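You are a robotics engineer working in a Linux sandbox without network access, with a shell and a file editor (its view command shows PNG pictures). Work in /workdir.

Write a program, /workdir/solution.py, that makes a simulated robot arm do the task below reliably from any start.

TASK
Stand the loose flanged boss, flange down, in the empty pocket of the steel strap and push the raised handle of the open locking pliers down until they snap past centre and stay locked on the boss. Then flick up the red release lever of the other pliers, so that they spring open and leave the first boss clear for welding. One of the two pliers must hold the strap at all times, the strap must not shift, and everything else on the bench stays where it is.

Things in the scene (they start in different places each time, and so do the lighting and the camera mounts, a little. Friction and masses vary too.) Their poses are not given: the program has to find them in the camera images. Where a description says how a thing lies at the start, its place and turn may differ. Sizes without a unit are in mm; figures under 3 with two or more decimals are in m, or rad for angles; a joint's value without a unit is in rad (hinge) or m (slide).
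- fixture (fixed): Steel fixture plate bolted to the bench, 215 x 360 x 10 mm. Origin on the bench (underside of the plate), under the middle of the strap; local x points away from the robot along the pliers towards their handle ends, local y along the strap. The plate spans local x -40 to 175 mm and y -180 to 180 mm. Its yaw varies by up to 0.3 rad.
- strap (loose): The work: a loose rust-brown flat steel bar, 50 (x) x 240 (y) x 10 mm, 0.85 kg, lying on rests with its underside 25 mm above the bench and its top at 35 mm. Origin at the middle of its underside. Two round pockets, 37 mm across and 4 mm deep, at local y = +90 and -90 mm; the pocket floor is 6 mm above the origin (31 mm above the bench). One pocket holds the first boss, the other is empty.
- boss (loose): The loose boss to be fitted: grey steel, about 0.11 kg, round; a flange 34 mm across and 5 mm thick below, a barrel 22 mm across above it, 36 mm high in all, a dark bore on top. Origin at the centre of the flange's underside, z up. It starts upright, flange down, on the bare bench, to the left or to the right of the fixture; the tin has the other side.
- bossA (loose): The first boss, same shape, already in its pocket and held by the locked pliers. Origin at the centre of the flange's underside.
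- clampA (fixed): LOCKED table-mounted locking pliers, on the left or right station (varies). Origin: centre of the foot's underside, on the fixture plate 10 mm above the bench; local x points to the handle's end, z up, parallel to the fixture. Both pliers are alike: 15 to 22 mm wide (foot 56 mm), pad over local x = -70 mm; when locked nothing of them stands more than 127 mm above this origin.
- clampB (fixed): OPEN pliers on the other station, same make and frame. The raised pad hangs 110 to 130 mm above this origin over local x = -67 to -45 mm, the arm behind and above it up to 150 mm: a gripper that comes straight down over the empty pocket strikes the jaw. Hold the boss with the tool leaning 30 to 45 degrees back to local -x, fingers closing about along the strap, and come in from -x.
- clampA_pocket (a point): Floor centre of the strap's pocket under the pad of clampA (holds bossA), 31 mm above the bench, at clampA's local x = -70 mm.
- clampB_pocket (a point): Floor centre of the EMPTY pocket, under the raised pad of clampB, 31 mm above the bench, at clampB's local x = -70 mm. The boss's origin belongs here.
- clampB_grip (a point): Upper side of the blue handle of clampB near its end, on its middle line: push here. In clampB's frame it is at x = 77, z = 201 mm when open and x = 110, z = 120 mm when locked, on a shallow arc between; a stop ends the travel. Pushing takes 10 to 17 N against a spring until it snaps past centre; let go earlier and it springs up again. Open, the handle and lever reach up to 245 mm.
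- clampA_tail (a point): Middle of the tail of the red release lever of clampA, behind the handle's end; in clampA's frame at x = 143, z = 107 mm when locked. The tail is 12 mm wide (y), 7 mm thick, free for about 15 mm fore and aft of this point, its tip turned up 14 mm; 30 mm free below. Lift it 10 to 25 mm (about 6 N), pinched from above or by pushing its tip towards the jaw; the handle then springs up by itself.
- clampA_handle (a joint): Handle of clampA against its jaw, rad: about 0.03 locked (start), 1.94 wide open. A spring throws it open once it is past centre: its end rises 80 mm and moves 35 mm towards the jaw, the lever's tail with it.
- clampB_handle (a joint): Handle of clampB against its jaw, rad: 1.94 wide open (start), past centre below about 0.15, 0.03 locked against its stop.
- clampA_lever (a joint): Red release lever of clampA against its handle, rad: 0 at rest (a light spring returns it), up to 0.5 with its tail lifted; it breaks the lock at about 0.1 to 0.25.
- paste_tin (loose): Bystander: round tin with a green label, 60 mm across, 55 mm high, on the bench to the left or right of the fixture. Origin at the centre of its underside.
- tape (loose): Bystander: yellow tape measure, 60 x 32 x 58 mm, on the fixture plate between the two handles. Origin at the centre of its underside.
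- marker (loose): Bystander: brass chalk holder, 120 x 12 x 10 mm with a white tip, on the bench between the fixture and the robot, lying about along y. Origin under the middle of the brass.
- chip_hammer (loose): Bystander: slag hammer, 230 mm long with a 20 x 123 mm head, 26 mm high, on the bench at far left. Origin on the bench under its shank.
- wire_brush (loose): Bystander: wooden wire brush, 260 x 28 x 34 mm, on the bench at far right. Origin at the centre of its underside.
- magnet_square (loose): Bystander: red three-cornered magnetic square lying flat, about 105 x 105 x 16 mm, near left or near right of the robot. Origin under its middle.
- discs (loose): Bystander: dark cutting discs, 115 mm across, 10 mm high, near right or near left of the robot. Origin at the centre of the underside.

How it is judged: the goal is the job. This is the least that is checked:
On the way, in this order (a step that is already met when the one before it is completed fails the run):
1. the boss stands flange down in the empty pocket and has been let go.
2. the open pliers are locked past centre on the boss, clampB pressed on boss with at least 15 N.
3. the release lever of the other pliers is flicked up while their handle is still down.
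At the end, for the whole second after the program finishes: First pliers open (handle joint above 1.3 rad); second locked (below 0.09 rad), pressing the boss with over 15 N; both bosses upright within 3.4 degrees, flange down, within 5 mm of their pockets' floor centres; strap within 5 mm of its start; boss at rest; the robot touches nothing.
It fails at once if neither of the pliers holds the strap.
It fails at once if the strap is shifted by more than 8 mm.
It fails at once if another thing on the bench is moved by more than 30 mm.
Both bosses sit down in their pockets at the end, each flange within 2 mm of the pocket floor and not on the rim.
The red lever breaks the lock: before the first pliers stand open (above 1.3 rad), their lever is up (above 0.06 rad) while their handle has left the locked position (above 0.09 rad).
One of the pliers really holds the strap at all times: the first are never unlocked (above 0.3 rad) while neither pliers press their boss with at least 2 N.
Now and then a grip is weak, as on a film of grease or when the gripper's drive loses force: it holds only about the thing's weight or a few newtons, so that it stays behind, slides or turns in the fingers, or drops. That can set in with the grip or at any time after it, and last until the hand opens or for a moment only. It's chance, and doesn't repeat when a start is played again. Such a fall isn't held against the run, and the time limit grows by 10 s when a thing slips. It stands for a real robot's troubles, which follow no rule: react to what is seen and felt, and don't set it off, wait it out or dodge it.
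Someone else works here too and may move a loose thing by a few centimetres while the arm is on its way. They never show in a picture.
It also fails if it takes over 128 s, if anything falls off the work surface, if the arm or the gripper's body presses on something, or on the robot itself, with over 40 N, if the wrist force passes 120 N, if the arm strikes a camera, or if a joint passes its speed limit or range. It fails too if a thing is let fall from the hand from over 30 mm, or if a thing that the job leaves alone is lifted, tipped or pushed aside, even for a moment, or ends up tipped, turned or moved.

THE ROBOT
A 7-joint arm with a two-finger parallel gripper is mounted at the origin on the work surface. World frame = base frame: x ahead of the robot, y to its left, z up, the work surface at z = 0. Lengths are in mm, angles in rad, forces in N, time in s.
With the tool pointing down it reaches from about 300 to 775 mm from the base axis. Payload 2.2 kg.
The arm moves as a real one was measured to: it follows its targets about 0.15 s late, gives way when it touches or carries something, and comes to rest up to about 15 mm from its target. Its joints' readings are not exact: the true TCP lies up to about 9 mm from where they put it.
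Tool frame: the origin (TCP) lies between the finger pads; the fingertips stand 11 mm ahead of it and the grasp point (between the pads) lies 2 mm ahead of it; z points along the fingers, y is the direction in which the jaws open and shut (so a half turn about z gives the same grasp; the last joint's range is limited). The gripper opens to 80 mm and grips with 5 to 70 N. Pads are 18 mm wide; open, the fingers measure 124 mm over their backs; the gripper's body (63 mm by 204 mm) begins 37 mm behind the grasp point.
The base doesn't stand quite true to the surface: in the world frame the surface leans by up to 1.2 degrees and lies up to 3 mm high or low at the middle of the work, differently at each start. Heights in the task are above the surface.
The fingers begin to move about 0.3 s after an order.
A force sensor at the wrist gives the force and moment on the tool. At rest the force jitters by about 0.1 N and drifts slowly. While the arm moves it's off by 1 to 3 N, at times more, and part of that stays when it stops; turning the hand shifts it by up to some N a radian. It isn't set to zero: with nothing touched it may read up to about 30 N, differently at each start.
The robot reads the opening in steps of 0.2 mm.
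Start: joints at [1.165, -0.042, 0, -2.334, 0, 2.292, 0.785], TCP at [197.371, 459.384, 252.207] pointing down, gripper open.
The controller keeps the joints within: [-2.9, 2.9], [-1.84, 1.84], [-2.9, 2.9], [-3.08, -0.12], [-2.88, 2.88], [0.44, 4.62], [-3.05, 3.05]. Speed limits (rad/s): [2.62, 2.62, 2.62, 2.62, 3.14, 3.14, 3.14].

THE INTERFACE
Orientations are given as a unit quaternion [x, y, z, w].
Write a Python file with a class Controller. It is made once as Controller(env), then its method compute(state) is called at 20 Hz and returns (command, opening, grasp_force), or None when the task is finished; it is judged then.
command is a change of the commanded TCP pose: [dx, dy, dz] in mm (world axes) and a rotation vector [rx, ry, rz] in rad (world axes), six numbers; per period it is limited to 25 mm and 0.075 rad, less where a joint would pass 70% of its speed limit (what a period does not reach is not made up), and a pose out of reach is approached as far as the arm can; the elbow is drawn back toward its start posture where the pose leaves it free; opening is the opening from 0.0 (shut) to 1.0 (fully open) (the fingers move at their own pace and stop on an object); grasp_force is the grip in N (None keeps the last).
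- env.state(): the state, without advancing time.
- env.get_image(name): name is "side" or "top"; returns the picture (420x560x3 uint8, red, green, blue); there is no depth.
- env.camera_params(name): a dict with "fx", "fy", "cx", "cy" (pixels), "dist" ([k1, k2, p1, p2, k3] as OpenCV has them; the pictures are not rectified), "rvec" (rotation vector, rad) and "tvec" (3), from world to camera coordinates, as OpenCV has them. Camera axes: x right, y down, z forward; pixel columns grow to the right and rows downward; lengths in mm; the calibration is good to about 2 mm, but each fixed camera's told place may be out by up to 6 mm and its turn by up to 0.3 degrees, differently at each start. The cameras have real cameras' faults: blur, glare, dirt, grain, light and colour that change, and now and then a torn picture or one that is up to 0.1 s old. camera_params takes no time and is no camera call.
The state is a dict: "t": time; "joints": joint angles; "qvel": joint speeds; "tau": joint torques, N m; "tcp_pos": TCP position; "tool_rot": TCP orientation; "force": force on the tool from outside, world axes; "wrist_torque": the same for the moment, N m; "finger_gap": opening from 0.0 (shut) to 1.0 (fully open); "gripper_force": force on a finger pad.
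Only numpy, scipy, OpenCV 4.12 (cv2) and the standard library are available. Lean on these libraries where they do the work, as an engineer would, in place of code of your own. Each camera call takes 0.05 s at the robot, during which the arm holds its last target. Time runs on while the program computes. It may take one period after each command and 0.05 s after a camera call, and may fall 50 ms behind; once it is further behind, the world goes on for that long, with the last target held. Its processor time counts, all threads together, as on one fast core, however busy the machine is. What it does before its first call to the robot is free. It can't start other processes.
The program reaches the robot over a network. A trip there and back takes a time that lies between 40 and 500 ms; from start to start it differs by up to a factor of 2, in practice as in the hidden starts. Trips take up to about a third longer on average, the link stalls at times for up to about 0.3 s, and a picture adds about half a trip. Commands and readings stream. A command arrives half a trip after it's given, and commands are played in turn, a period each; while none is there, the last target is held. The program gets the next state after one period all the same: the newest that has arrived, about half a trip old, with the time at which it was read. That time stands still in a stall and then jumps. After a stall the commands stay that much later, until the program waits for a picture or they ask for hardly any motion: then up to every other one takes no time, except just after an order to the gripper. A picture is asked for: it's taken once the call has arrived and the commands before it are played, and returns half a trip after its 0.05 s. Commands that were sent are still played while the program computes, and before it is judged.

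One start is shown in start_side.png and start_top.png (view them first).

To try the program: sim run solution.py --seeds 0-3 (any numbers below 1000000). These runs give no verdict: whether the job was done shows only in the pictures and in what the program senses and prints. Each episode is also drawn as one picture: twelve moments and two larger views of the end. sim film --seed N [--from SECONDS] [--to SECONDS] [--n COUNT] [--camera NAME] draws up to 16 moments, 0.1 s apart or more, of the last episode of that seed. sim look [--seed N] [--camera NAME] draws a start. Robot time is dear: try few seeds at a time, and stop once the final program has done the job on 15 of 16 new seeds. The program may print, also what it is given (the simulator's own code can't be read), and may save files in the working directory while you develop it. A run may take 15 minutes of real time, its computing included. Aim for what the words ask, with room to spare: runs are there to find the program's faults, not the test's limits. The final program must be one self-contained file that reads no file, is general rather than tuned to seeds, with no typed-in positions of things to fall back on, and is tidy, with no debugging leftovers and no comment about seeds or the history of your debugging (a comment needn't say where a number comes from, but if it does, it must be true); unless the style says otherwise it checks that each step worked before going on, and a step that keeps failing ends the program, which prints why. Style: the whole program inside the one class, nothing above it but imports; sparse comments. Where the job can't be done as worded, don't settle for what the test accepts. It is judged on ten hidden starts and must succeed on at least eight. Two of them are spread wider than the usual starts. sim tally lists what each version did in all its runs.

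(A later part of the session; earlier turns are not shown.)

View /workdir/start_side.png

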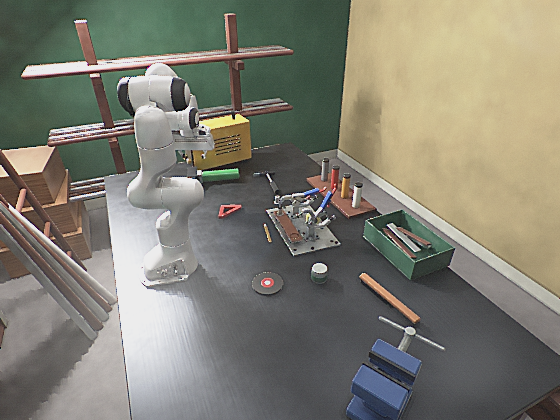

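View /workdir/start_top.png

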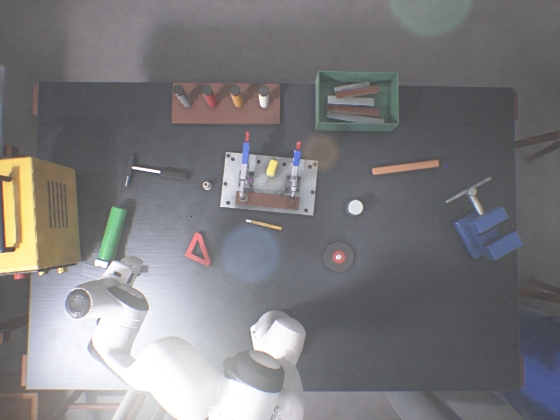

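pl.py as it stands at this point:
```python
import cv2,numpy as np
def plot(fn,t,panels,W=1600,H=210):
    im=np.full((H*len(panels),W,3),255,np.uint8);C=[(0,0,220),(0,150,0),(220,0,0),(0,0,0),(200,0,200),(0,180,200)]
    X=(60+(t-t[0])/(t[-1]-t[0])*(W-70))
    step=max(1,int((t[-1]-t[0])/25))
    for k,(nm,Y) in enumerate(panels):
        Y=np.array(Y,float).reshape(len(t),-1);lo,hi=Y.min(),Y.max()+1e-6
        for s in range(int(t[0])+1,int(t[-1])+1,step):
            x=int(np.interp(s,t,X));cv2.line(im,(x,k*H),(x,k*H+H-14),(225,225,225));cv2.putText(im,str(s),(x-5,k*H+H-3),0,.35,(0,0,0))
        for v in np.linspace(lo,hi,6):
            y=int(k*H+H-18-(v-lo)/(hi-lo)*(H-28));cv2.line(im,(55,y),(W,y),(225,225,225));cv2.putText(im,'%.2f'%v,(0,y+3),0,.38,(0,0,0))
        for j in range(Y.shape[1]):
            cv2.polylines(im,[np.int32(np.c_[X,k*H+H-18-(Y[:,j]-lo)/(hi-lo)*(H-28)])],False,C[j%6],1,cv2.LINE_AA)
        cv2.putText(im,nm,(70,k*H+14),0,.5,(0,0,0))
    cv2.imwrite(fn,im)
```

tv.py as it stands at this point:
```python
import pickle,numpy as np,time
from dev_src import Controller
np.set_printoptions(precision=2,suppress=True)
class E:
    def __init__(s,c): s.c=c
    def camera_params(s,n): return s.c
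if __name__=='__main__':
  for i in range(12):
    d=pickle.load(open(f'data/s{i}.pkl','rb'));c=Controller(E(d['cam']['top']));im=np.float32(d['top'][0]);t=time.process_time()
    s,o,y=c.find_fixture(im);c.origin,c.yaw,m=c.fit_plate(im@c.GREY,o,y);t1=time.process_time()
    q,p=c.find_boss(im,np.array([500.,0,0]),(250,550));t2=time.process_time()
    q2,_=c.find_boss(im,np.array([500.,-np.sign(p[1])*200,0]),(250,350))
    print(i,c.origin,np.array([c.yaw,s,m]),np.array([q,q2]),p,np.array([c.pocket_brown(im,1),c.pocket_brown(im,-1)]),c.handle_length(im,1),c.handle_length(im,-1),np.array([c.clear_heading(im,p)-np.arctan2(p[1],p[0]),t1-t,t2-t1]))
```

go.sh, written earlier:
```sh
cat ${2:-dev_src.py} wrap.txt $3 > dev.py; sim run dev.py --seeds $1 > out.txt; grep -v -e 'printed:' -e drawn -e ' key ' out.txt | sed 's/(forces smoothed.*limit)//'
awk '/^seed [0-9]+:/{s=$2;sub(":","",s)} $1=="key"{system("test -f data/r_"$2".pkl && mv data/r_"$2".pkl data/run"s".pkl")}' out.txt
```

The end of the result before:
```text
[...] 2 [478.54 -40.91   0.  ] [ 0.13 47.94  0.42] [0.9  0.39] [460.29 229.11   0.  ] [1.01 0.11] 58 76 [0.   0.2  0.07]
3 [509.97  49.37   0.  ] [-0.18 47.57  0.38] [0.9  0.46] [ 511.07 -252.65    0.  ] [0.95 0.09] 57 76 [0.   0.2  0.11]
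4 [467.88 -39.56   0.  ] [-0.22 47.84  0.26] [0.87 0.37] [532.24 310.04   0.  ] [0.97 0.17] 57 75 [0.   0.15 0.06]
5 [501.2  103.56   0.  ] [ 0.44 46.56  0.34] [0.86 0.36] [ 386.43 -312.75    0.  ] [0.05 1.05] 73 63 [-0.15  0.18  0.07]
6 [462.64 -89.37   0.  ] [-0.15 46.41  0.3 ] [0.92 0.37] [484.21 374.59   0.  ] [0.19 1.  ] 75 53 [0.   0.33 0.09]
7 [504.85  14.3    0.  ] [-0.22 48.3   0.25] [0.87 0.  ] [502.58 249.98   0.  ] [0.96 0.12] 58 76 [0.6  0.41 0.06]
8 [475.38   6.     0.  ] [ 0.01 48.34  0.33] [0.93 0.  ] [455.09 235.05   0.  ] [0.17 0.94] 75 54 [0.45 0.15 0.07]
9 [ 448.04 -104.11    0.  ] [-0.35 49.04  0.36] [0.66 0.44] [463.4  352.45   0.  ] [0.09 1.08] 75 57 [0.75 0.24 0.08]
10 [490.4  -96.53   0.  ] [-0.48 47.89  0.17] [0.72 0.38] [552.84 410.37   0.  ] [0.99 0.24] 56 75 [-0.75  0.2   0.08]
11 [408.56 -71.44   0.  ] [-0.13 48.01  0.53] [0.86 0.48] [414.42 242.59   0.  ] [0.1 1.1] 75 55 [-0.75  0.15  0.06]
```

```bash
cd /workdir; bash go.sh 2; ls -t pics | head -1
cat > pr.py <<'E'
import pickle,sys,numpy as np;from pl import plot
from scipy.spatial.transform import Rotation as R
d=pickle.load(open(f'data/run{sys.argv[1]}.pkl','rb'));a,b=map(float,sys.argv[2:4])
L=[l for l in d['L'] if a<=l[0]['t']<=b];g=lambda k:np.array([l[0][k] for l in L]);t=g('t')+np.arange(len(L))*1e-5
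Y=R.from_euler('z',-d['yaw']);o=d['origin']+d['offset'];p=Y.apply(g('tcp_pos')-o);c=Y.apply(np.array([l[1] for l in L])-o)
r=R.from_quat(g('tool_rot'));e=(Y*r*R.from_euler('x',np.pi)).as_euler('xyz');ec=(Y*R.from_quat([l[2] for l in L])*R.from_euler('x',np.pi)).as_euler('xyz')
bb=p+(Y*r).apply(d['in_hand']) if len(sys.argv)>4 else p
F=Y.apply(g('force')-g('force')[:4].mean(0))
plot('p.png',t,[('xyz'[i]+' cmd(r) meas(g)',np.c_[c[:,i]+(bb-p)[:,i],bb[:,i]]) for i in range(3)]+[('F',F),('rot err',e-ec),('gap, padF',np.c_[g('finger_gap')*80,g('gripper_force')])],W=1300,H=180)
E
```

```text
seed 2: ran (43.08 s, 0.21 s of it while the program computed)
  peaks : {'wrist_N': 15.54, 'joint_speed': 0.7}; upsets: ['boss was moved 19 mm at 2.7 s']
    0.0 survey [478.57 -40.86   0.  ] 0.13 48.0 0.51 0.86 0.5
    1.4 boss 0.91 [460.36 229.03   0.  ]
    2.4 boss 0.88 [477.37 220.18   0.  ]
    8.4 bench 8.11 -0.03
    10.3 squeeze 21.45 [ 3.48  1.92 -3.32] [-0.26  0.   -0.69]
    14.4 squeeze 21.45 [ 2.57  1.05 -0.06] [-0.7  -0.05  2.72]
    16.7 offset 0.9 [0.16 1.9  0.  ]
    21.3 grasp 20.88 51.62 [ 1.04  1.47 -0.44] [ 0.2   0.34 -0.11]
    26.6 strap top 40.26
    30.8 landed [ 3.98 -0.43  4.61] -2.96
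    36.6 wall [-9.28 -0.75  4.39] -3.35 [ 0.94 -0.18  5.94]
    39.1 level [-6.56 -1.41  1.65] [0.02 0.02 1.  ] [ 0.96 -0.14  6.75]
    40.6 placed 0.45
    Stopped: seat
1 run
film_14_2.png
```

```bash
cd /workdir; python3 pr.py 2 24.5 41 b
cat > im.py <<'E'
import pickle,sys,cv2,numpy as np
from tv import E,Controller
rows=[]
for s in sys.argv[1:]:
    d=pickle.load(open(f'data/run{s}.pkl','rb'));c=Controller(E(d['cam']));c.origin,c.yaw=d['origin'],d['yaw']
    T=[]
    for t,im in (d['I'][0],d['I'][-1]):
        a=c.rectify(im,c.origin+[0,0,35],c.yaw,(-45,55),(-135,135),.5)[::-1,::-1,::-1].copy();cv2.rectangle(a,(30,60),(510,160),(0,255,0))
        for y in (90,450): cv2.circle(a,(y,110),42,(0,255,0))
        cv2.putText(a,f'{s} t={t:.0f}',(200,20),0,.6,(0,255,255),2);T.append(a)
    k=d['side_cam'];u=cv2.projectPoints((c.origin+c.along(80,0,100))[None],k['rvec'],k['tvec'],np.array([[k['fx'],0,k['cx']],[0,k['fy'],k['cy']],[0,0,1]]),None)[0].ravel()
    T.append(cv2.resize(cv2.getRectSubPix(d['side_im'],(100,80),tuple(u))[...,::-1],(251,201),interpolation=cv2.INTER_CUBIC) if d['side_im'] is not None else np.zeros((201,251,3),'u1'))
    rows.append(cv2.hconcat(T))
cv2.imwrite('z.png',cv2.vconcat(rows))
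E
python3 im.py 2
```

View /workdir/p.png

View /workdir/pics/film_14_2.png

View /workdir/z.png

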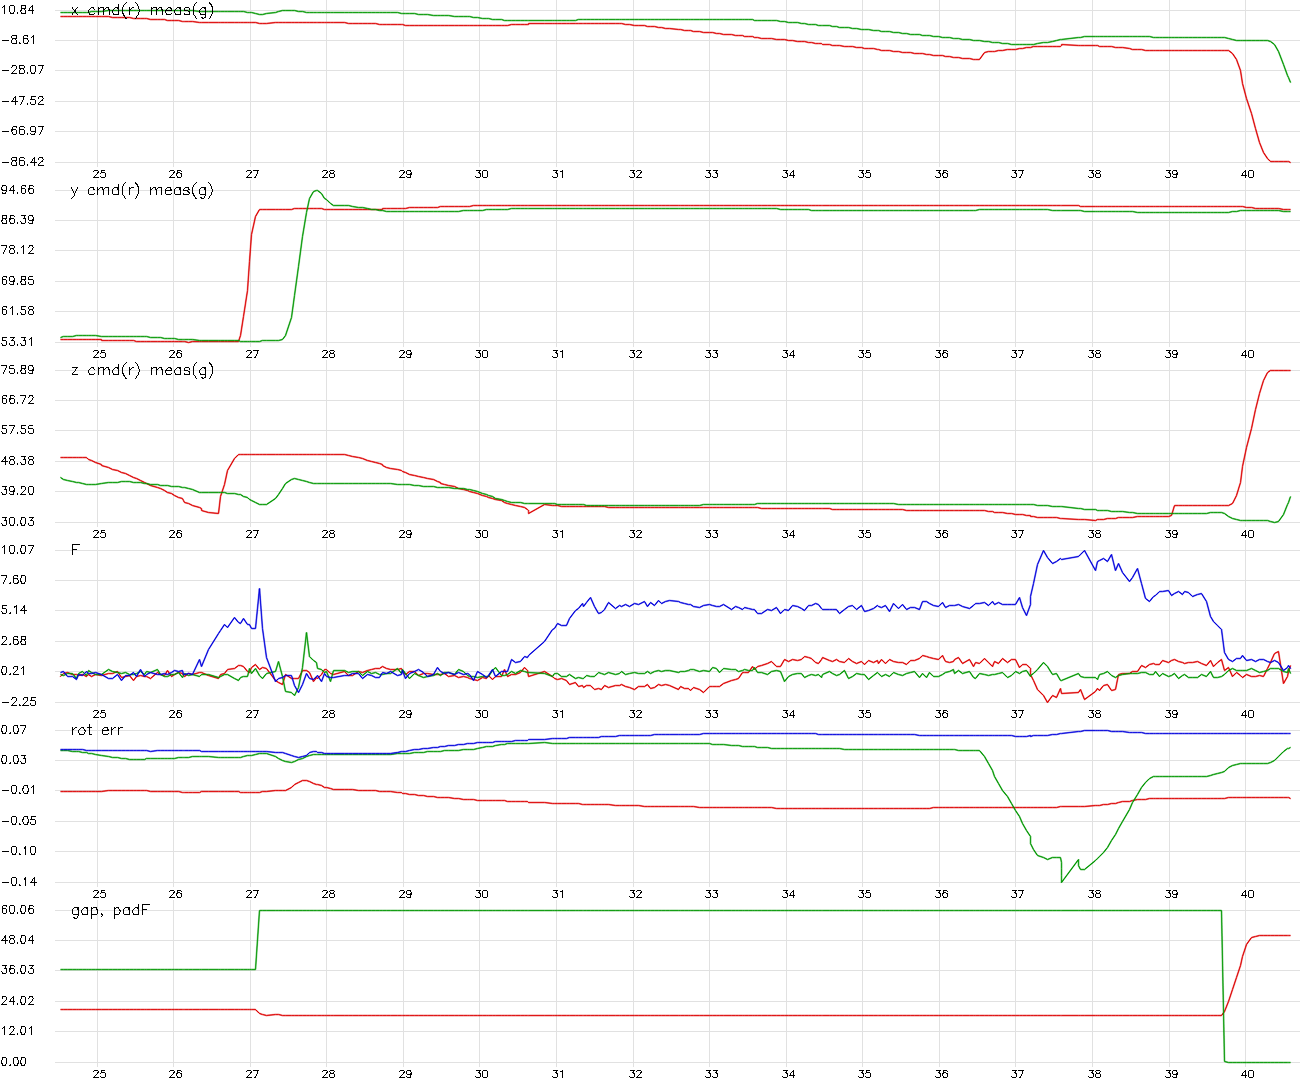

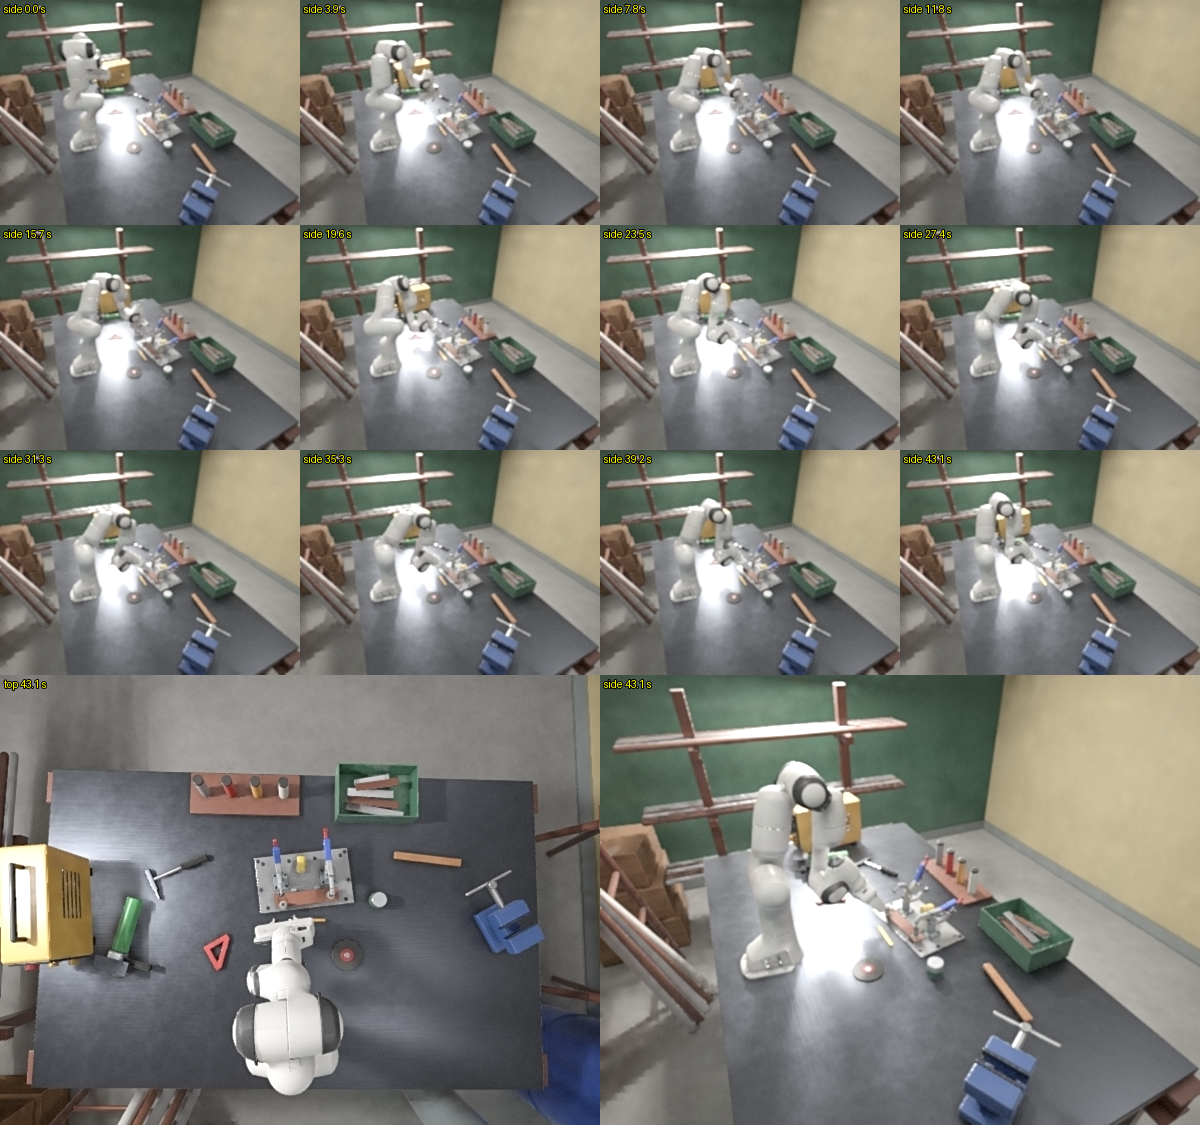

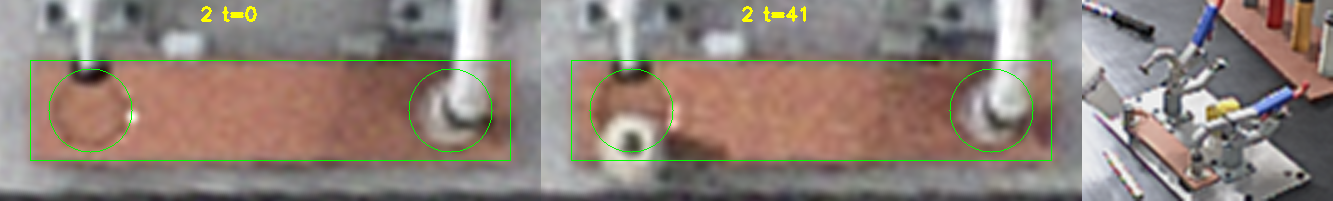

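```bash
cd /workdir; cat > pt.py <<'E'
import pickle,sys,numpy as np
from scipy.spatial.transform import Rotation as R
np.set_printoptions(precision=1,suppress=True,linewidth=220,floatmode='fixed',sign=' ')
d=pickle.load(open(f'data/run{sys.argv[1]}.pkl','rb'));a,b=map(float,sys.argv[2:4]);Y=R.from_euler('z',-d['yaw']);o=d['origin']+d['offset']
L=[l for l in d['L'] if a<=l[0]['t']<=b]
for s,c,q,op in L[::int(sys.argv[4])]:
    print('%.2f'%s['t'],Y.apply(s['tcp_pos']-o),Y.apply(c-s['tcp_pos']),np.degrees((Y*R.from_quat(s['tool_rot'])*R.from_euler('x',np.pi)).as_euler('xyz')),Y.apply(s['force']-L[0][0]['force']),'%.1f %.0f'%(80*s['finger_gap'],s['gripper_force']),s['joints'] if len(sys.argv)>5 else '')
E
python3 pt.py 2 0 20 16 j; python3 pt.py 2 21 27.6 4 j; sim film --seed 2 --from 22 --to 29.5 --n 4 --camera top
```

```text
0.00 [-212.5  531.4  245.7] [ 0.0  0.0  0.0] [-0.0  0.1 59.1] [ 0.0  0.0  0.0] 79.9 0 [ 1.2 -0.0  0.0 -2.3 -0.0  2.3  0.8]
2.17 [-193.8  497.9  223.9] [  68.6 -152.0  -69.5] [  0.3   1.8  62.6] [-0.3  3.4  0.3] 79.9 0 [ 1.1 -0.0 -0.0 -2.4 -0.0  2.3  0.7]
3.58 [-112.6  322.8  143.8] [123.9 -55.6 -67.3] [  0.4   0.2  87.9] [-0.8  1.5  1.2] 79.9 0 [ 0.9 -0.0 -0.2 -2.7 -0.0  2.6 -0.2]
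4.35 [  31.7  252.9   60.5] [ 1.5  4.1  4.3] [   0.8    0.8  106.0] [ 0.4 -0.0 -1.3] 70.0 0 [ 0.6  0.4 -0.2 -2.3  0.1  2.7 -0.9]
5.17 [  31.9  257.6   60.3] [ 1.6 -0.7 -3.1] [  0.7  -0.1 106.3] [ 0.1 -0.2 -0.2] 70.0 0 [ 0.6  0.4 -0.1 -2.3  0.1  2.7 -0.9]
5.94 [  30.6  256.9   55.1] [  3.9  -0.3 -17.9] [  1.0  -0.3 106.9] [-0.4 -0.1  0.0] 70.0 0 [ 0.5  0.4 -0.1 -2.3  0.1  2.7 -0.9]
6.78 [  29.9  255.8   34.1] [ 6.8  1.4 -5.2] [  0.9  -0.3 107.4] [ 0.5 -0.1 -0.4] 70.0 0 [ 0.5  0.5 -0.1 -2.3  0.1  2.7 -0.9]
7.58 [  34.0  256.8   27.1] [  3.1   0.8 -12.6] [  0.7  -0.3 107.9] [ 0.3 -0.1  0.6] 70.0 0 [ 0.5  0.5 -0.1 -2.3  0.1  2.8 -0.9]
8.32 [  32.4  256.5   13.9] [  5.0   1.4 -13.8] [  0.9  -0.3 108.0] [-2.1 -0.5  5.5] 70.0 3 [ 0.5  0.5 -0.0 -2.3  0.1  2.8 -0.9]
9.17 [  35.9  257.7   16.4] [-2.8 -0.7 11.4] [  0.5  -0.2 108.0] [ 0.1 -1.0 -1.0] 70.0 0 [ 0.5  0.5 -0.0 -2.3  0.1  2.8 -0.8]
9.95 [  36.9  258.4   22.5] [-3.7 -1.4  5.4] [ -0.0  -0.2 107.9] [-0.1  0.2  0.0] 38.0 0 [ 0.5  0.5 -0.0 -2.3  0.1  2.8 -0.8]
10.76 [  36.8  258.4   22.5] [-3.7 -1.4  5.3] [ -0.0  -0.2 107.9] [-0.1  0.2  0.2] 21.4 15 [ 0.5  0.5 -0.0 -2.3  0.0  2.8 -0.8]
11.57 [  36.8  258.5   22.5] [-3.6 -1.4  5.4] [ -0.0  -0.2 107.9] [ 0.1 -0.3  0.1] 63.6 0 [ 0.5  0.5 -0.0 -2.3  0.0  2.8 -0.8]
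12.38 [  37.4  257.0   22.8] [-4.3  0.0  5.1] [ 0.0 -0.2 89.3] [-0.1  0.3  0.3] 64.0 0 [ 0.5  0.5 -0.0 -2.3  0.1  2.8 -0.5]
13.11 [  36.8  257.8   26.2] [-3.6 -0.8  1.7] [-0.4 -0.6 35.9] [ 0.9 -0.1  0.0] 64.0 0 [ 0.7  0.5 -0.2 -2.3  0.3  2.8  0.3]
13.98 [  36.2  257.9   26.6] [-3.1 -0.9  1.2] [-0.3 -0.8 18.1] [ 0.1 -0.1 -0.3] 42.7 0 [ 0.7  0.5 -0.2 -2.3  0.3  2.8  0.6]
14.77 [  35.9  257.7   25.8] [-2.7 -0.7  2.1] [-0.2 -0.5 18.0] [-0.6 -0.3  3.4] 21.4 15 [ 0.6  0.5 -0.2 -2.3  0.2  2.8  0.6]
15.57 [  35.4  257.6   25.0] [-2.3 -0.5 32.9] [-0.1 -0.3 18.0] [-0.1  0.1  0.3] 61.3 0 [ 0.6  0.5 -0.1 -2.3  0.2  2.8  0.7]
16.33 [  32.6  259.0   55.7] [-57.5  11.6  21.5] [-0.7 -3.5 14.9] [ 1.9 -0.4  1.1] 64.0 0 [ 0.6  0.4 -0.1 -2.3  0.1  2.8  0.8]
17.77 [-25.1 269.9  72.3] [ 43.2  -8.0 -27.7] [ -2.0 -32.3  -7.3] [-0.2 -0.3 -0.0] 64.0 0 [ 1.4  0.5 -0.7 -2.7  0.3  3.5  1.3]
18.57 [  37.2  253.1   29.0] [-1.4  5.2  2.5] [ -2.6 -32.5  -7.8] [ 0.4  0.4 -1.1] 64.0 0 [ 1.1  0.7 -0.5 -2.5  0.2  3.5  1.3]
19.39 [  37.5  256.4   27.3] [-3.6  4.4  5.1] [ -2.4 -32.7  -7.6] [-0.1 -0.1 -0.6] 64.0 0 [ 1.1  0.7 -0.5 -2.5  0.2  3.5  1.3]
21.01 [  37.2  259.4   28.0] [-3.3  1.4  4.4] [  0.7 -35.7 -11.8] [ 0.0  0.0  0.0] 35.1 0 [ 1.1  0.7 -0.5 -2.5  0.3  3.6  1.4]
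21.29 [  37.1  259.5   28.0] [-3.2  1.3  4.4] [  0.8 -35.7 -12.0] [ 0.1  0.0 -0.3] 20.9 60 [ 1.1  0.7 -0.5 -2.5  0.3  3.6  1.4]
21.39 [  37.1  259.6   28.1] [-3.2  1.2 24.3] [  0.9 -35.8 -12.0] [-0.1 -0.1 -0.3] 21.1 38 [ 1.1  0.7 -0.5 -2.5  0.3  3.6  1.4]
21.68 [  37.0  259.6   28.1] [-3.2  1.2 44.3] [  0.9 -35.8 -12.2] [-0.1 -0.2  0.1] 21.1 36 [ 1.1  0.7 -0.5 -2.5  0.3  3.6  1.4]
21.82 [  37.0  259.6   28.1] [-10.7 -11.2  43.9] [  0.9 -35.8 -12.2] [ 0.2  0.0 -0.2] 21.1 36 [ 1.1  0.7 -0.5 -2.5  0.3  3.6  1.4]
22.08 [  42.6  260.2   39.1] [-36.7 -45.5  31.7] [  1.7 -36.9 -13.0] [ 0.5 -0.9 -1.8] 21.1 36 [ 1.1  0.7 -0.5 -2.5  0.3  3.6  1.3]
22.23 [  47.8  262.4   61.0] [-69.4 -92.8   8.4] [  2.4 -38.4 -13.2] [ 0.5 -0.9 -0.1] 21.1 36 [ 1.2  0.7 -0.6 -2.5  0.3  3.6  1.3]
22.48 [  32.7  248.0   62.5] [ -80.7 -121.9    5.4] [  1.1 -37.0 -12.4] [ 0.4  1.3 -2.3] 21.1 36 [ 1.2  0.6 -0.6 -2.5  0.3  3.6  1.3]
22.63 [  19.1  219.9   57.6] [ -84.8 -122.8    9.4] [ -0.7 -36.3 -10.3] [ 1.0  0.2 -0.3] 21.1 36 [ 1.1  0.6 -0.6 -2.6  0.3  3.6  1.3]
22.88 [-14.3 157.3  53.7] [-54.3 -68.4  13.4] [ -2.0 -34.8  -5.6] [-1.4 -0.5 -1.0] 21.1 36 [ 0.9  0.6 -0.5 -2.7  0.0  3.8  1.2]
23.04 [-37.0 124.2  54.7] [ -5.9 -55.3  19.2] [ -1.8 -33.7  -2.7] [-1.6 -0.1 -3.0] 20.9 36 [ 0.8  0.5 -0.5 -2.8 -0.1  3.9  1.2]
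23.28 [-61.0  88.7  56.0] [ 37.3 -34.7  23.0] [ -1.6 -32.6   0.4] [-1.4 -0.8 -0.9] 20.9 36 [ 0.6  0.5 -0.5 -2.9 -0.3  3.9  1.1]
23.48 [-63.0  82.5  59.5] [ 58.0 -28.5  15.7] [ -1.3 -33.4   1.4] [-0.4  0.6 -2.2] 20.9 36 [ 0.5  0.5 -0.5 -2.9 -0.3  3.9  1.1]
23.68 [-42.1  70.2  77.5] [ 43.4 -16.2  -3.5] [ -1.0 -40.5   1.6] [ 0.8  0.4  0.3] 20.9 36 [ 0.5  0.5 -0.5 -2.8 -0.3  4.1  1.1]
23.88 [-23.3  50.8  76.0] [24.6  3.2 -2.1] [ -1.5 -45.8   2.1] [-0.2 -1.1 -1.5] 20.9 36 [ 0.4  0.6 -0.4 -2.8 -0.3  4.2  1.0]
24.06 [-8.4 53.8 69.9] [ 9.7  0.2  4.1] [ -0.9 -47.1   2.4] [-0.1 -0.5 -2.2] 20.9 36 [ 0.3  0.7 -0.4 -2.7 -0.3  4.2  1.0]
24.24 [  4.6  56.3  71.1] [-3.4 -2.3  2.9] [ -0.7 -48.5   2.6] [ 0.6  0.1 -0.9] 20.9 36 [ 0.3  0.7 -0.3 -2.7 -0.3  4.2  1.0]
24.48 [  3.6  54.7  68.2] [-2.3 -0.7  5.7] [ -0.7 -48.4   2.6] [-0.4 -0.2 -0.9] 20.9 36 [ 0.2  0.7 -0.3 -2.7 -0.3  4.2  0.9]
24.68 [  3.4  54.9  66.7] [-2.1 -0.9  7.3] [ -0.7 -48.5   2.6] [-0.2 -0.1 -1.5] 20.9 36 [ 0.2  0.7 -0.2 -2.7 -0.3  4.2  0.9]
24.86 [  3.7  55.0  66.0] [-2.5 -1.0  8.0] [ -0.7 -48.6   2.6] [-0.3 -0.3 -1.1] 20.9 36 [ 0.2  0.7 -0.2 -2.7 -0.2  4.2  0.9]
25.06 [  4.1  54.9  66.1] [-3.3 -1.1  5.9] [ -0.7 -48.8   2.6] [-0.3 -0.2 -1.3] 20.9 36 [ 0.1  0.7 -0.2 -2.7 -0.2  4.2  0.9]
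25.27 [  4.6  54.9  66.5] [-4.3 -1.2  3.5] [ -0.7 -49.0   2.6] [ 0.1 -0.1 -1.3] 20.9 36 [ 0.1  0.7 -0.1 -2.7 -0.2  4.2  0.8]
25.48 [  4.9  54.9  66.5] [-5.1 -1.3  1.4] [ -0.7 -49.1   2.5] [-0.7 -0.2 -1.2] 20.9 36 [ 0.1  0.7 -0.1 -2.7 -0.2  4.2  0.8]
25.65 [  4.9  54.7  66.1] [-5.7 -1.3 -0.1] [ -0.7 -49.1   2.5] [-0.4  0.0 -1.3] 20.9 36 [ 0.0  0.7 -0.1 -2.7 -0.2  4.2  0.8]
25.88 [  4.9  54.4  65.5] [-6.3 -1.0 -1.5] [ -0.7 -49.1   2.5] [-0.2 -0.4 -1.2] 20.9 36 [ 0.0  0.7 -0.1 -2.7 -0.2  4.2  0.8]
26.07 [  4.9  54.1  65.1] [-6.9 -0.8 -3.1] [ -0.8 -49.0   2.5] [ 0.0 -0.0 -1.1] 20.9 36 [ 0.0  0.7 -0.1 -2.7 -0.2  4.2  0.8]
26.19 [  4.7  54.0  64.6] [-7.2 -0.6 -4.6] [ -0.8 -49.0   2.6] [-0.1 -0.3 -1.2] 20.9 36 [-0.0  0.7 -0.0 -2.7 -0.2  4.2  0.8]
26.37 [  4.2  53.9  63.5] [-7.2 -0.5 -5.5] [ -0.8 -48.9   2.5] [-0.0 -0.2 -0.7] 20.9 36 [-0.0  0.7 -0.0 -2.7 -0.2  4.2  0.7]
26.66 [  4.2  53.7  63.3] [-7.5 -0.3  2.5] [ -0.8 -49.0   2.5] [-0.1 -0.3  2.7] 20.9 36 [-0.0  0.7 -0.0 -2.7 -0.2  4.2  0.7]
26.87 [  4.0  53.6  62.7] [-7.2  1.5 12.3] [ -0.8 -48.9   2.5] [ 0.5 -0.5  2.8] 20.9 36 [-0.1  0.7  0.0 -2.7 -0.2  4.2  0.7]
27.02 [  3.2  53.6  61.1] [-6.4 29.0 13.8] [ -0.8 -48.8   2.5] [ 0.4 -0.2  2.4] 20.7 36 [-0.1  0.7  0.0 -2.7 -0.2  4.2  0.7]
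27.22 [  2.5  53.7  59.9] [-5.8 35.7 15.1] [ -0.7 -48.7   2.5] [ 0.3 -0.2  0.1] 18.4 60 [-0.1  0.7  0.0 -2.7 -0.2  4.2  0.7]
27.47 [  4.6  55.1  66.0] [-7.8 34.2  8.9] [ -0.6 -49.3   2.4] [-0.1 -1.6 -1.4] 18.4 60 [-0.1  0.7  0.0 -2.7 -0.2  4.2  0.7]
picture: /workdir/pics/part_0_2.png
```

```bash
cd /workdir; bash go.sh 2-3;  python3 pt.py 3 23 44 8
```

```text
seed 2: ran (56.82 s, 0.18 s of it while the program computed)
  peaks : {'wrist_N': 38.25, 'joint_speed': 0.71}; upsets: ['boss was moved 19 mm at 2.8 s']
    0.0 survey [478.47 -40.87   0.  ] 0.13 48.0 0.41 0.91 0.52
    1.5 boss 0.9 [460.43 229.16   0.  ]
    2.5 boss 0.88 [477.29 220.13   0.  ]
    8.6 bench 7.92 0.57
    10.4 squeeze 21.45 [ 3.14  1.73 -3.35] [0.26 0.09 0.17]
    14.4 squeeze 21.45 [ 2.35  1.22 -0.07] [ 0.   -0.14  2.63]
    17.3 offset 0.89 [0.71 2.43 0.  ]
    21.4 grasp 20.88 59.69 [0.75 1.13 2.02] [-0.14  0.07  0.23]
    26.9 strap top 40.38
    31.2 landed [ 5.68 -0.77  4.97] -3.48
    37.8 wall [-9.06 -1.86  4.77] -4.0 [ 3.83 -0.95  5.59]
    40.3 level [-9.04 -1.79  0.32] [-0.03  0.01  1.  ] [ 1.68 -0.73  5.49]
    41.8 placed 0.15
    52.1 pushed [-72.1    0.19   8.59] [-18.63   0.83  25.14]
    54.2 len 58 76
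    Stopped: lock
seed 3: ran (75.65 s, 0.07 s of it while the program computed)
  peaks : {'wrist_N': 41.94, 'joint_speed': 0.74}; upsets: ['boss was moved 25 mm at 4.2 s']
    0.0 survey [509.97  49.39   0.  ] -0.18 47.57 0.38 0.88 0.51
    1.4 boss 0.9 [ 511.09 -252.67    0.  ]
    4.2 boss 0.92 [ 498.38 -231.48    0.  ]
    10.4 bench 3.23 0.02
    12.3 squeeze 21.45 [ 3.62 -2.03 -3.42] [-0.11 -0.43 -0.74]
    16.4 squeeze 21.45 [ 2.1  -1.63 -0.21] [ 0.19 -0.43  2.67]
    18.6 offset 0.91 [ 6.44 -0.45  0.  ]
    22.1 grasp 20.88 59.94 [ 1.1  -0.97 -1.14] [-0.45  0.18  0.84]
    29.0 strap top 39.76
    32.9 landed [ 5.73 -1.42  7.49] -0.88
    39.4 wall [-9.01  7.24  3.97] -4.44 [3.89 1.51 5.46]
    42.0 level [-8.27  6.29  0.46] [-0.02 -0.    1.  ] [1.16 1.41 6.36]
    43.6 placed 0.08
    52.8 pushed [-24.11  -3.47  -2.33] [-18.12  -5.35  24.85]
    54.8 len 76 76
    65.0 pinch 11.77 [ 0.11 -4.43 -0.29] [-0.51 -3.97  0.5 ]
    73.0 len 76 57
2 run
23.03 [  49.5 -289.3   64.0] [-111.3    1.8   -2.8] [ -1.0 -36.9  -6.1] [ 0.0  0.0  0.0] 20.9 60 
23.43 [ -45.3 -292.9   48.9] [-16.5  45.5  13.0] [  0.7 -34.3  -2.8] [-2.8  0.2 -2.7] 20.9 60 
23.82 [ -57.9 -277.1   54.0] [ -3.9 120.2   9.4] [  1.4 -34.7  -1.0] [-2.6  0.2 -1.7] 20.9 60 
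24.24 [ -56.6 -197.7   53.5] [ -5.2 150.3  11.6] [  2.1 -34.6  -0.6] [-2.2  0.8 -1.9] 20.9 60 
24.65 [-61.0 -88.9  56.0] [ -0.7 132.1  10.6] [  0.6 -34.3   1.6] [-1.6 -0.2 -1.4] 20.9 60 
25.06 [-63.1  15.8  65.4] [  1.4  67.4   1.8] [  0.1 -35.7   1.8] [-3.2  2.3 -2.1] 20.9 60 
25.44 [-63.8  75.2  67.8] [ 43.1 -23.3   9.7] [  0.7 -35.6   0.3] [-2.9  0.8 -1.4] 20.9 60 
25.82 [-50.4  76.1  71.1] [ 60.1 -28.4   2.7] [ -0.6 -38.0   0.9] [-2.1  1.6 -2.2] 20.9 60 
26.25 [-8.3 42.8 71.7] [ 18.0   4.9   2.1] [ -1.5 -48.5   1.2] [-3.1  0.3 -2.0] 20.9 60 
26.58 [ 10.6  44.6  73.4] [-0.9  3.1  0.4] [ -1.4 -50.4   1.2] [-3.2 -0.2 -2.2] 20.9 60 
27.05 [ 11.6  46.6  73.6] [-2.0  1.1  0.2] [ -1.3 -50.7   1.2] [-2.6  0.0 -2.1] 20.9 60 
27.45 [ 12.6  47.4  73.4] [-3.7  0.5 -3.0] [ -1.2 -50.9   1.2] [-3.1  0.1 -2.5] 20.9 60 
27.82 [ 12.2  47.6  72.1] [-4.2  0.4 -5.8] [ -1.2 -50.8   1.2] [-2.8 -0.2 -2.4] 20.9 60 
28.25 [ 10.8  47.6  67.4] [-3.3  0.4 -5.1] [ -1.2 -50.7   1.2] [-2.6 -0.4 -2.5] 20.9 60 
28.65 [  9.6  47.5  63.4] [-2.2  0.6 -5.1] [ -1.1 -50.6   1.2] [-2.7 -0.0 -1.5] 20.9 60 
29.05 [  9.9  47.7  63.0] [-2.5  0.4  1.2] [ -1.0 -50.8   1.0] [-4.0 -0.1  2.0] 20.9 60 
29.43 [ 10.2  47.8  62.7] [-2.8 29.5 10.6] [ -0.8 -51.0   0.8] [-4.5 -0.4  6.0] 20.9 60 
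29.85 [ 11.7  52.5  68.0] [-4.4 31.6  5.3] [ -1.5 -51.4   2.0] [-1.9 -1.5 -2.7] 20.9 60 
30.23 [  6.1  89.9  70.9] [ 1.3 -5.8  2.5] [ -0.1 -50.7   1.5] [-3.2  0.3 -1.8] 20.9 60 
30.63 [  9.4  84.5  72.1] [-2.1 -0.5  0.5] [ -0.7 -50.7   1.4] [-2.7 -0.1 -2.1] 20.9 60 
31.02 [  9.7  84.8  72.6] [-2.4 -1.1 -2.8] [ -0.9 -50.7   1.4] [-3.0  0.2 -2.2] 20.9 60 
31.43 [  9.2  83.8  70.6] [-1.8 -0.3 -3.5] [ -0.9 -50.7   1.2] [-2.8 -0.0 -2.2] 20.9 60 
31.85 [  8.7  83.1  67.6] [-1.0  0.5 -3.3] [ -0.9 -50.6   1.1] [-2.7  0.0 -2.7] 20.9 60 
32.24 [  8.1  82.7  64.8] [ 0.0  1.1 -3.4] [ -0.9 -50.5   1.1] [-2.5 -0.0 -2.4] 20.9 60 
32.55 [  7.6  82.4  62.7] [ 1.2  1.8 -4.1] [ -1.0 -50.4   1.1] [-3.1 -0.3 -2.5] 20.9 60 
33.05 [  7.9  82.7  62.0] [ 1.2  1.7 -2.4] [ -0.8 -50.5   1.0] [-3.3 -0.1  0.8] 20.9 60 
33.44 [  8.8  83.7  61.9] [ 0.2  0.8 -2.9] [ -0.7 -50.7   1.0] [-3.2  0.1 -0.4] 20.9 60 
33.85 [  9.0  83.8  61.8] [ 0.1  0.7 -3.7] [ -0.7 -50.7   1.0] [-3.8  0.5  0.5] 20.9 60 
34.18 [  9.1  83.9  61.7] [-2.0  0.7 -4.5] [ -0.7 -50.8   1.0] [-3.5  0.2  1.3] 20.9 60 
34.58 [  9.0  84.1  61.5] [-4.0  0.6 -4.9] [ -0.7 -50.8   1.0] [-3.1 -0.0  1.9] 20.9 60 
35.03 [  8.5  85.0  61.2] [-5.4 -0.2 -5.1] [ -0.6 -50.9   1.0] [-2.6  0.3  1.9] 20.9 60 
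35.42 [  7.6  86.2  60.7] [-6.5 -1.3 -4.9] [ -0.5 -50.9   1.0] [-2.5  0.7  2.6] 20.9 60 
35.81 [  6.6  87.6  60.0] [-7.5 -2.6 -4.5] [ -0.4 -50.9   1.0] [-2.1  1.1  2.6] 20.9 60 
36.22 [  4.8  89.0  59.3] [-7.8 -3.5 -4.1] [ -0.3 -50.8   0.9] [-2.1  1.6  1.9] 20.9 60 
36.58 [  3.5  89.2  59.1] [-8.5 -3.3 -4.3] [ -0.3 -50.8   0.9] [-2.0  1.6  2.6] 20.9 60 
36.95 [  2.0  89.2  59.0] [-9.0 -3.0 -4.4] [ -0.3 -50.8   0.9] [-1.5  1.4  3.1] 20.9 60 
37.45 [  0.1  89.3  58.8] [-9.0 -2.7 -4.4] [ -0.3 -50.7   0.9] [-1.1  0.9  3.8] 20.9 60 
37.83 [-1.4 89.4 58.7] [-9.6 -2.7 -4.2] [ -0.4 -50.7   0.9] [-1.3  1.0  3.8] 20.9 60 
38.25 [-3.1 90.0 58.7] [-9.9 -3.0 -4.2] [ -0.4 -50.7   1.0] [-0.9  0.8  4.0] 20.9 60 
38.66 [-4.6 90.7 58.7] [-10.4  -3.5  -4.2] [ -0.3 -50.7   1.0] [ 0.3  1.0  3.1] 20.9 60 
38.99 [-5.2 90.9 58.7] [-11.7  -3.4  -4.5] [ -0.3 -50.7   0.9] [ 0.9  1.2  2.7] 20.9 60 
39.44 [-7.2 91.0 58.6] [-6.7 -3.2 -4.7] [ -0.4 -50.6   1.0] [ 1.5  0.8  3.3] 20.9 60 
39.84 [-8.9 91.0 58.5] [-3.0 -3.0 -5.5] [ -0.4 -50.6   1.1] [ 0.8  0.7  3.5] 20.9 60 
40.19 [-8.9 90.9 58.3] [-1.0 -2.6 -6.4] [ -0.5 -50.5   1.3] [-4.0  1.5  5.9] 20.9 60 
40.59 [-5.9 90.8 57.7] [-2.1 -2.3 -6.0] [ -0.5 -47.2   0.9] [-6.3 -1.3  7.9] 20.9 60 
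40.99 [-3.5 90.3 57.1] [-3.3 -1.8 -5.0] [  0.1 -42.9   0.1] [-2.3  0.5  6.4] 20.9 60 
41.45 [-0.8 90.0 56.1] [-6.0 -1.3 -3.4] [  0.3 -37.9  -0.3] [-2.7  0.2  5.3] 20.9 60 
41.83 [-0.5 89.9 55.9] [-6.3 -0.9 -3.1] [  0.2 -36.6  -0.4] [-1.4  1.1  3.9] 20.9 60 
42.18 [-0.6 90.0 55.9] [-6.3 -0.9 -0.1] [  0.2 -36.6  -0.3] [-1.7  0.4  4.4] 20.9 60 
42.61 [-0.7 90.1 56.0] [-6.1 -1.0 -0.1] [  0.2 -36.5  -0.4] [-2.1 -0.3  2.5] 20.9 60 
43.05 [-2.4 89.8 53.5] [-37.9  -0.3  21.7] [ -0.1 -35.6  -0.1] [-3.0 -0.2 -1.2] 49.2 0 
43.45 [-2.7 89.9 53.3] [-82.3   0.1  47.7] [ -0.2 -35.6   0.0] [-2.6 -0.4 -1.1] 49.9 0
```

```bash
cd /workdir; python3 im.py 2 3; python3 pt.py 2 45 53 7; python3 pt.py 3 47 54 6; python3 pt.py 3 64.5 71 6; sim film --seed 2 --from 46 --to 52 --n 4; sim film --seed 2 --camera x
```

View /workdir/z.png

```text
45.02 [  68.7   88.6  220.5] [ 69.4   1.5  18.5] [  0.5 -32.5  -0.7] [ 0.0  0.0  0.0] 0.4 0 
45.40 [  68.6   88.8  220.1] [ 102.4    2.1   27.7] [  0.5 -32.5  -0.8] [ 0.3  0.0 -0.1] 0.4 0 
45.73 [  78.2   89.9  226.4] [ 92.8   0.9  21.4] [  0.9 -32.6  -0.8] [-0.4 -0.6 -0.9] 0.4 0 
46.10 [ 107.5   89.4  231.0] [ 63.5   1.5  16.8] [ -0.2 -31.6   0.8] [ 0.3  0.3  0.2] 0.4 0 
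46.38 [ 107.8   89.0  229.2] [ 75.6   2.3  22.7] [ -0.5 -31.4   1.3] [ 0.5 -0.1  0.0] 0.4 0 
46.80 [ 108.4   89.0  228.3] [ 87.5   2.6  27.7] [ -0.5 -31.2   1.3] [ 0.4 -0.1 -0.2] 0.4 0 
47.16 [ 125.6   90.8  241.6] [ 70.2   0.9  14.4] [  0.2 -32.1   0.4] [ 0.6  0.8 -0.6] 0.4 0 
47.51 [ 131.9   90.2  237.9] [ 63.9   1.4  18.1] [  0.1 -31.6   0.1] [ 0.2 -0.0  0.0] 0.4 0 
47.85 [ 132.4   90.1  237.8] [ 58.7   1.5  15.1] [  0.2 -31.6   0.1] [ 0.7 -0.1  0.1] 0.4 0 
48.13 [ 132.6   90.1  237.5] [ 43.6   1.5   5.7] [  0.2 -31.5   0.1] [ 0.7 -0.1 -0.2] 0.4 0 
48.51 [ 130.7   90.1  234.6] [28.0  1.4 -3.0] [  0.4 -31.2  -0.0] [ 0.8 -0.1  0.7] 0.4 0 
48.84 [ 117.7   90.1  219.6] [ 29.9   1.3   4.7] [  0.5 -29.7  -0.2] [ 0.4  0.5 -0.3] 0.4 0 
49.23 [  99.0   91.1  206.9] [ 50.8   0.3  12.2] [  0.9 -29.7  -1.1] [ 0.1 -0.2 -0.1] 0.4 0 
49.59 [  88.9   91.3  201.4] [ 68.1   0.2   7.2] [  1.2 -29.8  -1.4] [ 0.9  0.0  0.0] 0.4 0 
49.97 [  88.1   91.9  199.7] [75.1 -0.4 -2.0] [  1.4 -29.8  -1.4] [ 0.9 -0.6  0.6] 0.4 0 
50.32 [  90.9   91.7  188.4] [77.7 -0.3 -2.1] [  1.3 -29.7  -1.4] [ 0.4 -0.1  0.5] 0.4 0 
50.67 [  97.2   91.4  177.3] [75.7  0.0 -2.7] [  1.5 -29.7  -1.7] [ 0.7 -0.8 -0.4] 0.4 0 
51.02 [ 102.2   90.7  165.9] [74.0  0.7 -3.5] [  1.1 -29.7  -1.1] [ 0.2 -0.4 -0.3] 0.4 0 
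51.33 [ 105.9   90.0  155.4] [72.6  1.5 -5.5] [  0.5 -29.7  -0.1] [ 0.4  0.1  0.0] 0.4 0 
51.69 [ 107.5   90.0  151.9] [ 71.9   1.5 -11.2] [  0.3 -30.0   0.1] [-11.7   0.0  13.8] 0.4 9 
52.06 [ 107.3   90.2  151.2] [ 72.1   1.3 -14.7] [  0.0 -30.9   0.2] [-18.5   0.5  25.3] 0.4 16 
52.37 [ 107.2   90.3  150.9] [ 20.5   0.4  10.5] [ -0.1 -31.5   0.2] [-20.9   0.5  29.1] 0.4 18 
52.74 [ 106.7   90.3  150.7] [-9.8 -0.1 31.8] [ -0.1 -32.0   0.2] [-9.1  1.0 22.2] 0.4 11 
47.00 [ 122.1   86.6  201.8] [ 10.3   3.4  35.7] [ -2.4 -31.8   1.5] [ 0.0  0.0  0.0] 0.4 0 
47.30 [ 122.7   87.4  202.3] [ 14.6   4.1  52.9] [ -2.3 -31.6   1.5] [-0.0 -0.4 -0.4] 0.4 0 
47.59 [ 123.2   87.6  202.2] [ 19.1   5.3  70.8] [ -2.3 -31.4   1.4] [ 0.0 -0.5 -0.2] 0.4 0 
47.88 [ 130.2   89.8  219.2] [ 12.2   3.2  53.8] [ -1.2 -32.6   0.9] [ 0.4 -0.8 -1.4] 0.4 0 
48.14 [ 135.3   90.9  242.3] [  7.0   2.0  30.8] [  0.8 -32.8  -0.1] [-0.2 -0.3  0.7] 0.4 0 
48.48 [ 134.4   91.8  237.6] [  8.0   1.1  35.4] [  0.6 -32.3  -0.1] [ 0.1  0.1 -0.5] 0.4 0 
48.78 [ 134.6   91.7  238.1] [  8.0   1.2  31.9] [  0.7 -32.2  -0.1] [ 0.1 -0.1 -0.2] 0.4 0 
49.10 [ 134.6   91.9  238.0] [  9.2   0.5  18.0] [  0.8 -32.2  -0.1] [-0.0 -0.5 -0.3] 0.4 0 
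49.41 [ 134.2   91.8  234.7] [11.1 -0.0  3.1] [  0.9 -31.8  -0.1] [ 0.6  0.3  0.3] 0.4 0 
49.66 [ 132.4   90.9  226.4] [13.8  0.5 -1.1] [  1.0 -31.0  -0.2] [ 0.2 -0.7  0.6] 0.4 0 
49.95 [ 132.3   89.7  211.2] [ 16.4   1.6   9.4] [  0.9 -30.5  -0.3] [-5.9 -3.0  9.0] 0.4 5 
50.27 [ 134.6   89.6  207.7] [ 20.5   1.7   3.9] [  1.5 -31.1  -0.4] [-3.0 -1.8 12.2] 0.4 4 
50.58 [ 135.0   89.8  201.7] [ 25.7   1.5   0.7] [  1.6 -31.2  -0.4] [-2.3 -0.2 10.9] 0.4 4 
50.85 [ 138.5   89.8  193.6] [27.2  1.5 -0.7] [  1.6 -31.0  -0.4] [-2.0 -0.1  8.1] 0.4 3 
51.21 [ 142.9   90.1  176.0] [ 27.0   1.3   7.0] [  1.2 -30.5  -0.4] [-9.3 -0.5 11.0] 0.4 7 
51.49 [ 143.4   90.0  174.2] [29.9  1.3 -1.3] [  1.4 -30.3  -0.5] [-9.6 -0.7 11.9] 0.4 8 
51.77 [ 146.0   90.1  165.7] [30.1  1.3 -3.3] [  1.4 -30.1  -0.5] [-8.4  0.2 11.2] 0.4 7 
52.10 [ 155.2   86.4  141.3] [ 23.0   4.9  10.4] [  0.6 -30.1  -0.3] [-15.1  -2.2  14.9] 0.4 9 
52.38 [ 155.1   86.6  141.1] [ 24.3   4.7   0.8] [  0.8 -30.1  -0.3] [-13.2  -3.8  15.3] 0.4 9 
52.70 [ 155.2   86.5  140.4] [24.2  4.8 -2.1] [  1.0 -30.1  -0.4] [-17.2  -5.1  23.0] 0.4 13 
53.01 [ 155.3   86.5  139.8] [  0.4   1.5  16.9] [  1.2 -30.1  -0.5] [-22.3  -7.1  30.7] 0.4 17 
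53.27 [ 155.4   86.5  139.6] [-17.9   0.5  39.1] [  1.2 -30.2  -0.5] [-23.9  -7.2  33.5] 0.4 18 
53.60 [ 153.2   86.4  141.4] [-53.1   3.1 102.6] [  1.9 -31.6  -0.6] [ 5.4 -1.5 10.5] 0.4 5 
53.91 [ 139.7   88.7  143.4] [-61.9  -4.4 113.5] [  1.3 -32.0  -0.2] [-0.8 -1.7 -2.5] 0.4 0 
64.55 [213.1 -89.2 118.9] [ 39.9 -29.5  16.2] [  0.3 -14.3  -0.2] [ 0.0  0.0  0.0] 40.2 0 
64.78 [213.1 -90.8 118.8] [ 39.8 -27.9  16.3] [  0.2 -14.3  -0.2] [-1.7 -7.8 -0.3] 17.8 4 
65.07 [213.1 -94.4 118.7] [ 39.9 -24.3  17.7] [  0.1 -14.2  -0.2] [-1.0 -3.6  0.1] 11.8 25 
65.47 [213.1 -94.4 118.7] [ 39.8 -24.3  24.9] [  0.0 -14.2  -0.2] [-0.8 -3.3  0.2] 11.8 25 
65.74 [212.9 -94.1 120.3] [ 39.7 -24.6  30.5] [ -0.5 -16.3   0.5] [-1.0 -2.5 -1.1] 11.8 25 
66.05 [212.6 -94.0 122.2] [ 39.4 -24.7  35.7] [ -0.5 -17.6   0.5] [-0.8 -3.0 -5.2] 11.8 25 
66.28 [212.3 -93.9 124.5] [ 38.9 -24.8  40.5] [ -0.5 -18.4   0.5] [-0.9 -3.1 -7.2] 11.8 25 
66.65 [211.3 -93.9 129.7] [ 38.8 -24.8  42.4] [ -0.5 -20.1   0.6] [-1.9 -3.0 -8.3] 11.8 25 
66.95 [209.4 -93.9 136.9] [ 39.3 -24.8  42.2] [ -0.5 -21.3   0.7] [-2.1 -3.5 -8.1] 11.8 25 
67.23 [207.3 -93.8 142.9] [ 39.7 -24.9  43.0] [ -0.6 -22.4   0.7] [-3.7 -2.8 -9.3] 11.8 25 
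67.46 [205.5 -93.8 147.5] [ 39.5 -24.9  45.3] [ -0.6 -23.3   0.7] [-2.9 -3.6 -9.4] 11.8 25 
67.87 [202.4 -94.0 174.8] [ 40.4 -24.7  24.7] [ -0.6 -25.9   0.7] [-8.1 -2.7  4.9] 11.8 25 
68.13 [201.7 -94.0 177.8] [ 38.6 -24.8  28.4] [ -0.6 -26.9   0.7] [-7.9 -3.0  5.2] 11.8 25 
68.47 [200.5 -93.9 181.0] [ 37.0 -24.9  31.7] [ -0.7 -28.3   0.7] [-5.0 -2.9  0.6] 11.8 25 
68.76 [199.6 -93.8 184.9] [ 34.9 -24.9  34.4] [ -0.8 -29.6   0.7] [-4.1 -2.8 -1.0] 11.8 25 
69.03 [198.1 -93.7 191.4] [ 33.0 -25.0  34.2] [ -0.9 -31.1   0.7] [-3.4 -2.7 -0.8] 11.8 25 
69.36 [196.0 -93.7 199.6] [ 31.5 -25.0  32.3] [ -0.9 -32.8   0.7] [-2.2 -3.0 -0.2] 11.8 25 
69.66 [193.8 -93.6 206.8] [ 31.2 -25.1  29.2] [ -1.0 -34.4   0.7] [-2.2 -3.5 -0.0] 11.8 25 
69.92 [191.3 -93.6 213.0] [ 33.7 -25.1  23.1] [ -1.1 -35.7   0.7] [-1.1 -2.3  0.1] 11.8 25 
70.26 [187.6 -93.5 219.6] [ 37.4 -25.2  16.4] [ -1.1 -37.2   0.7] [-0.6 -2.7  0.4] 11.8 25 
70.47 [186.6 -92.4 220.6] [ 38.4 -26.4  15.4] [ -1.1 -37.2   0.8] [-0.0  0.2 -0.2] 17.8 0 
70.80 [186.2 -89.4 220.6] [ 12.7 -29.3  54.7] [ -1.2 -37.2   1.0] [-1.1  0.1  1.1] 49.7 0 
picture: /workdir/pics/part_1_2.png
refused: cameras: side, top
```

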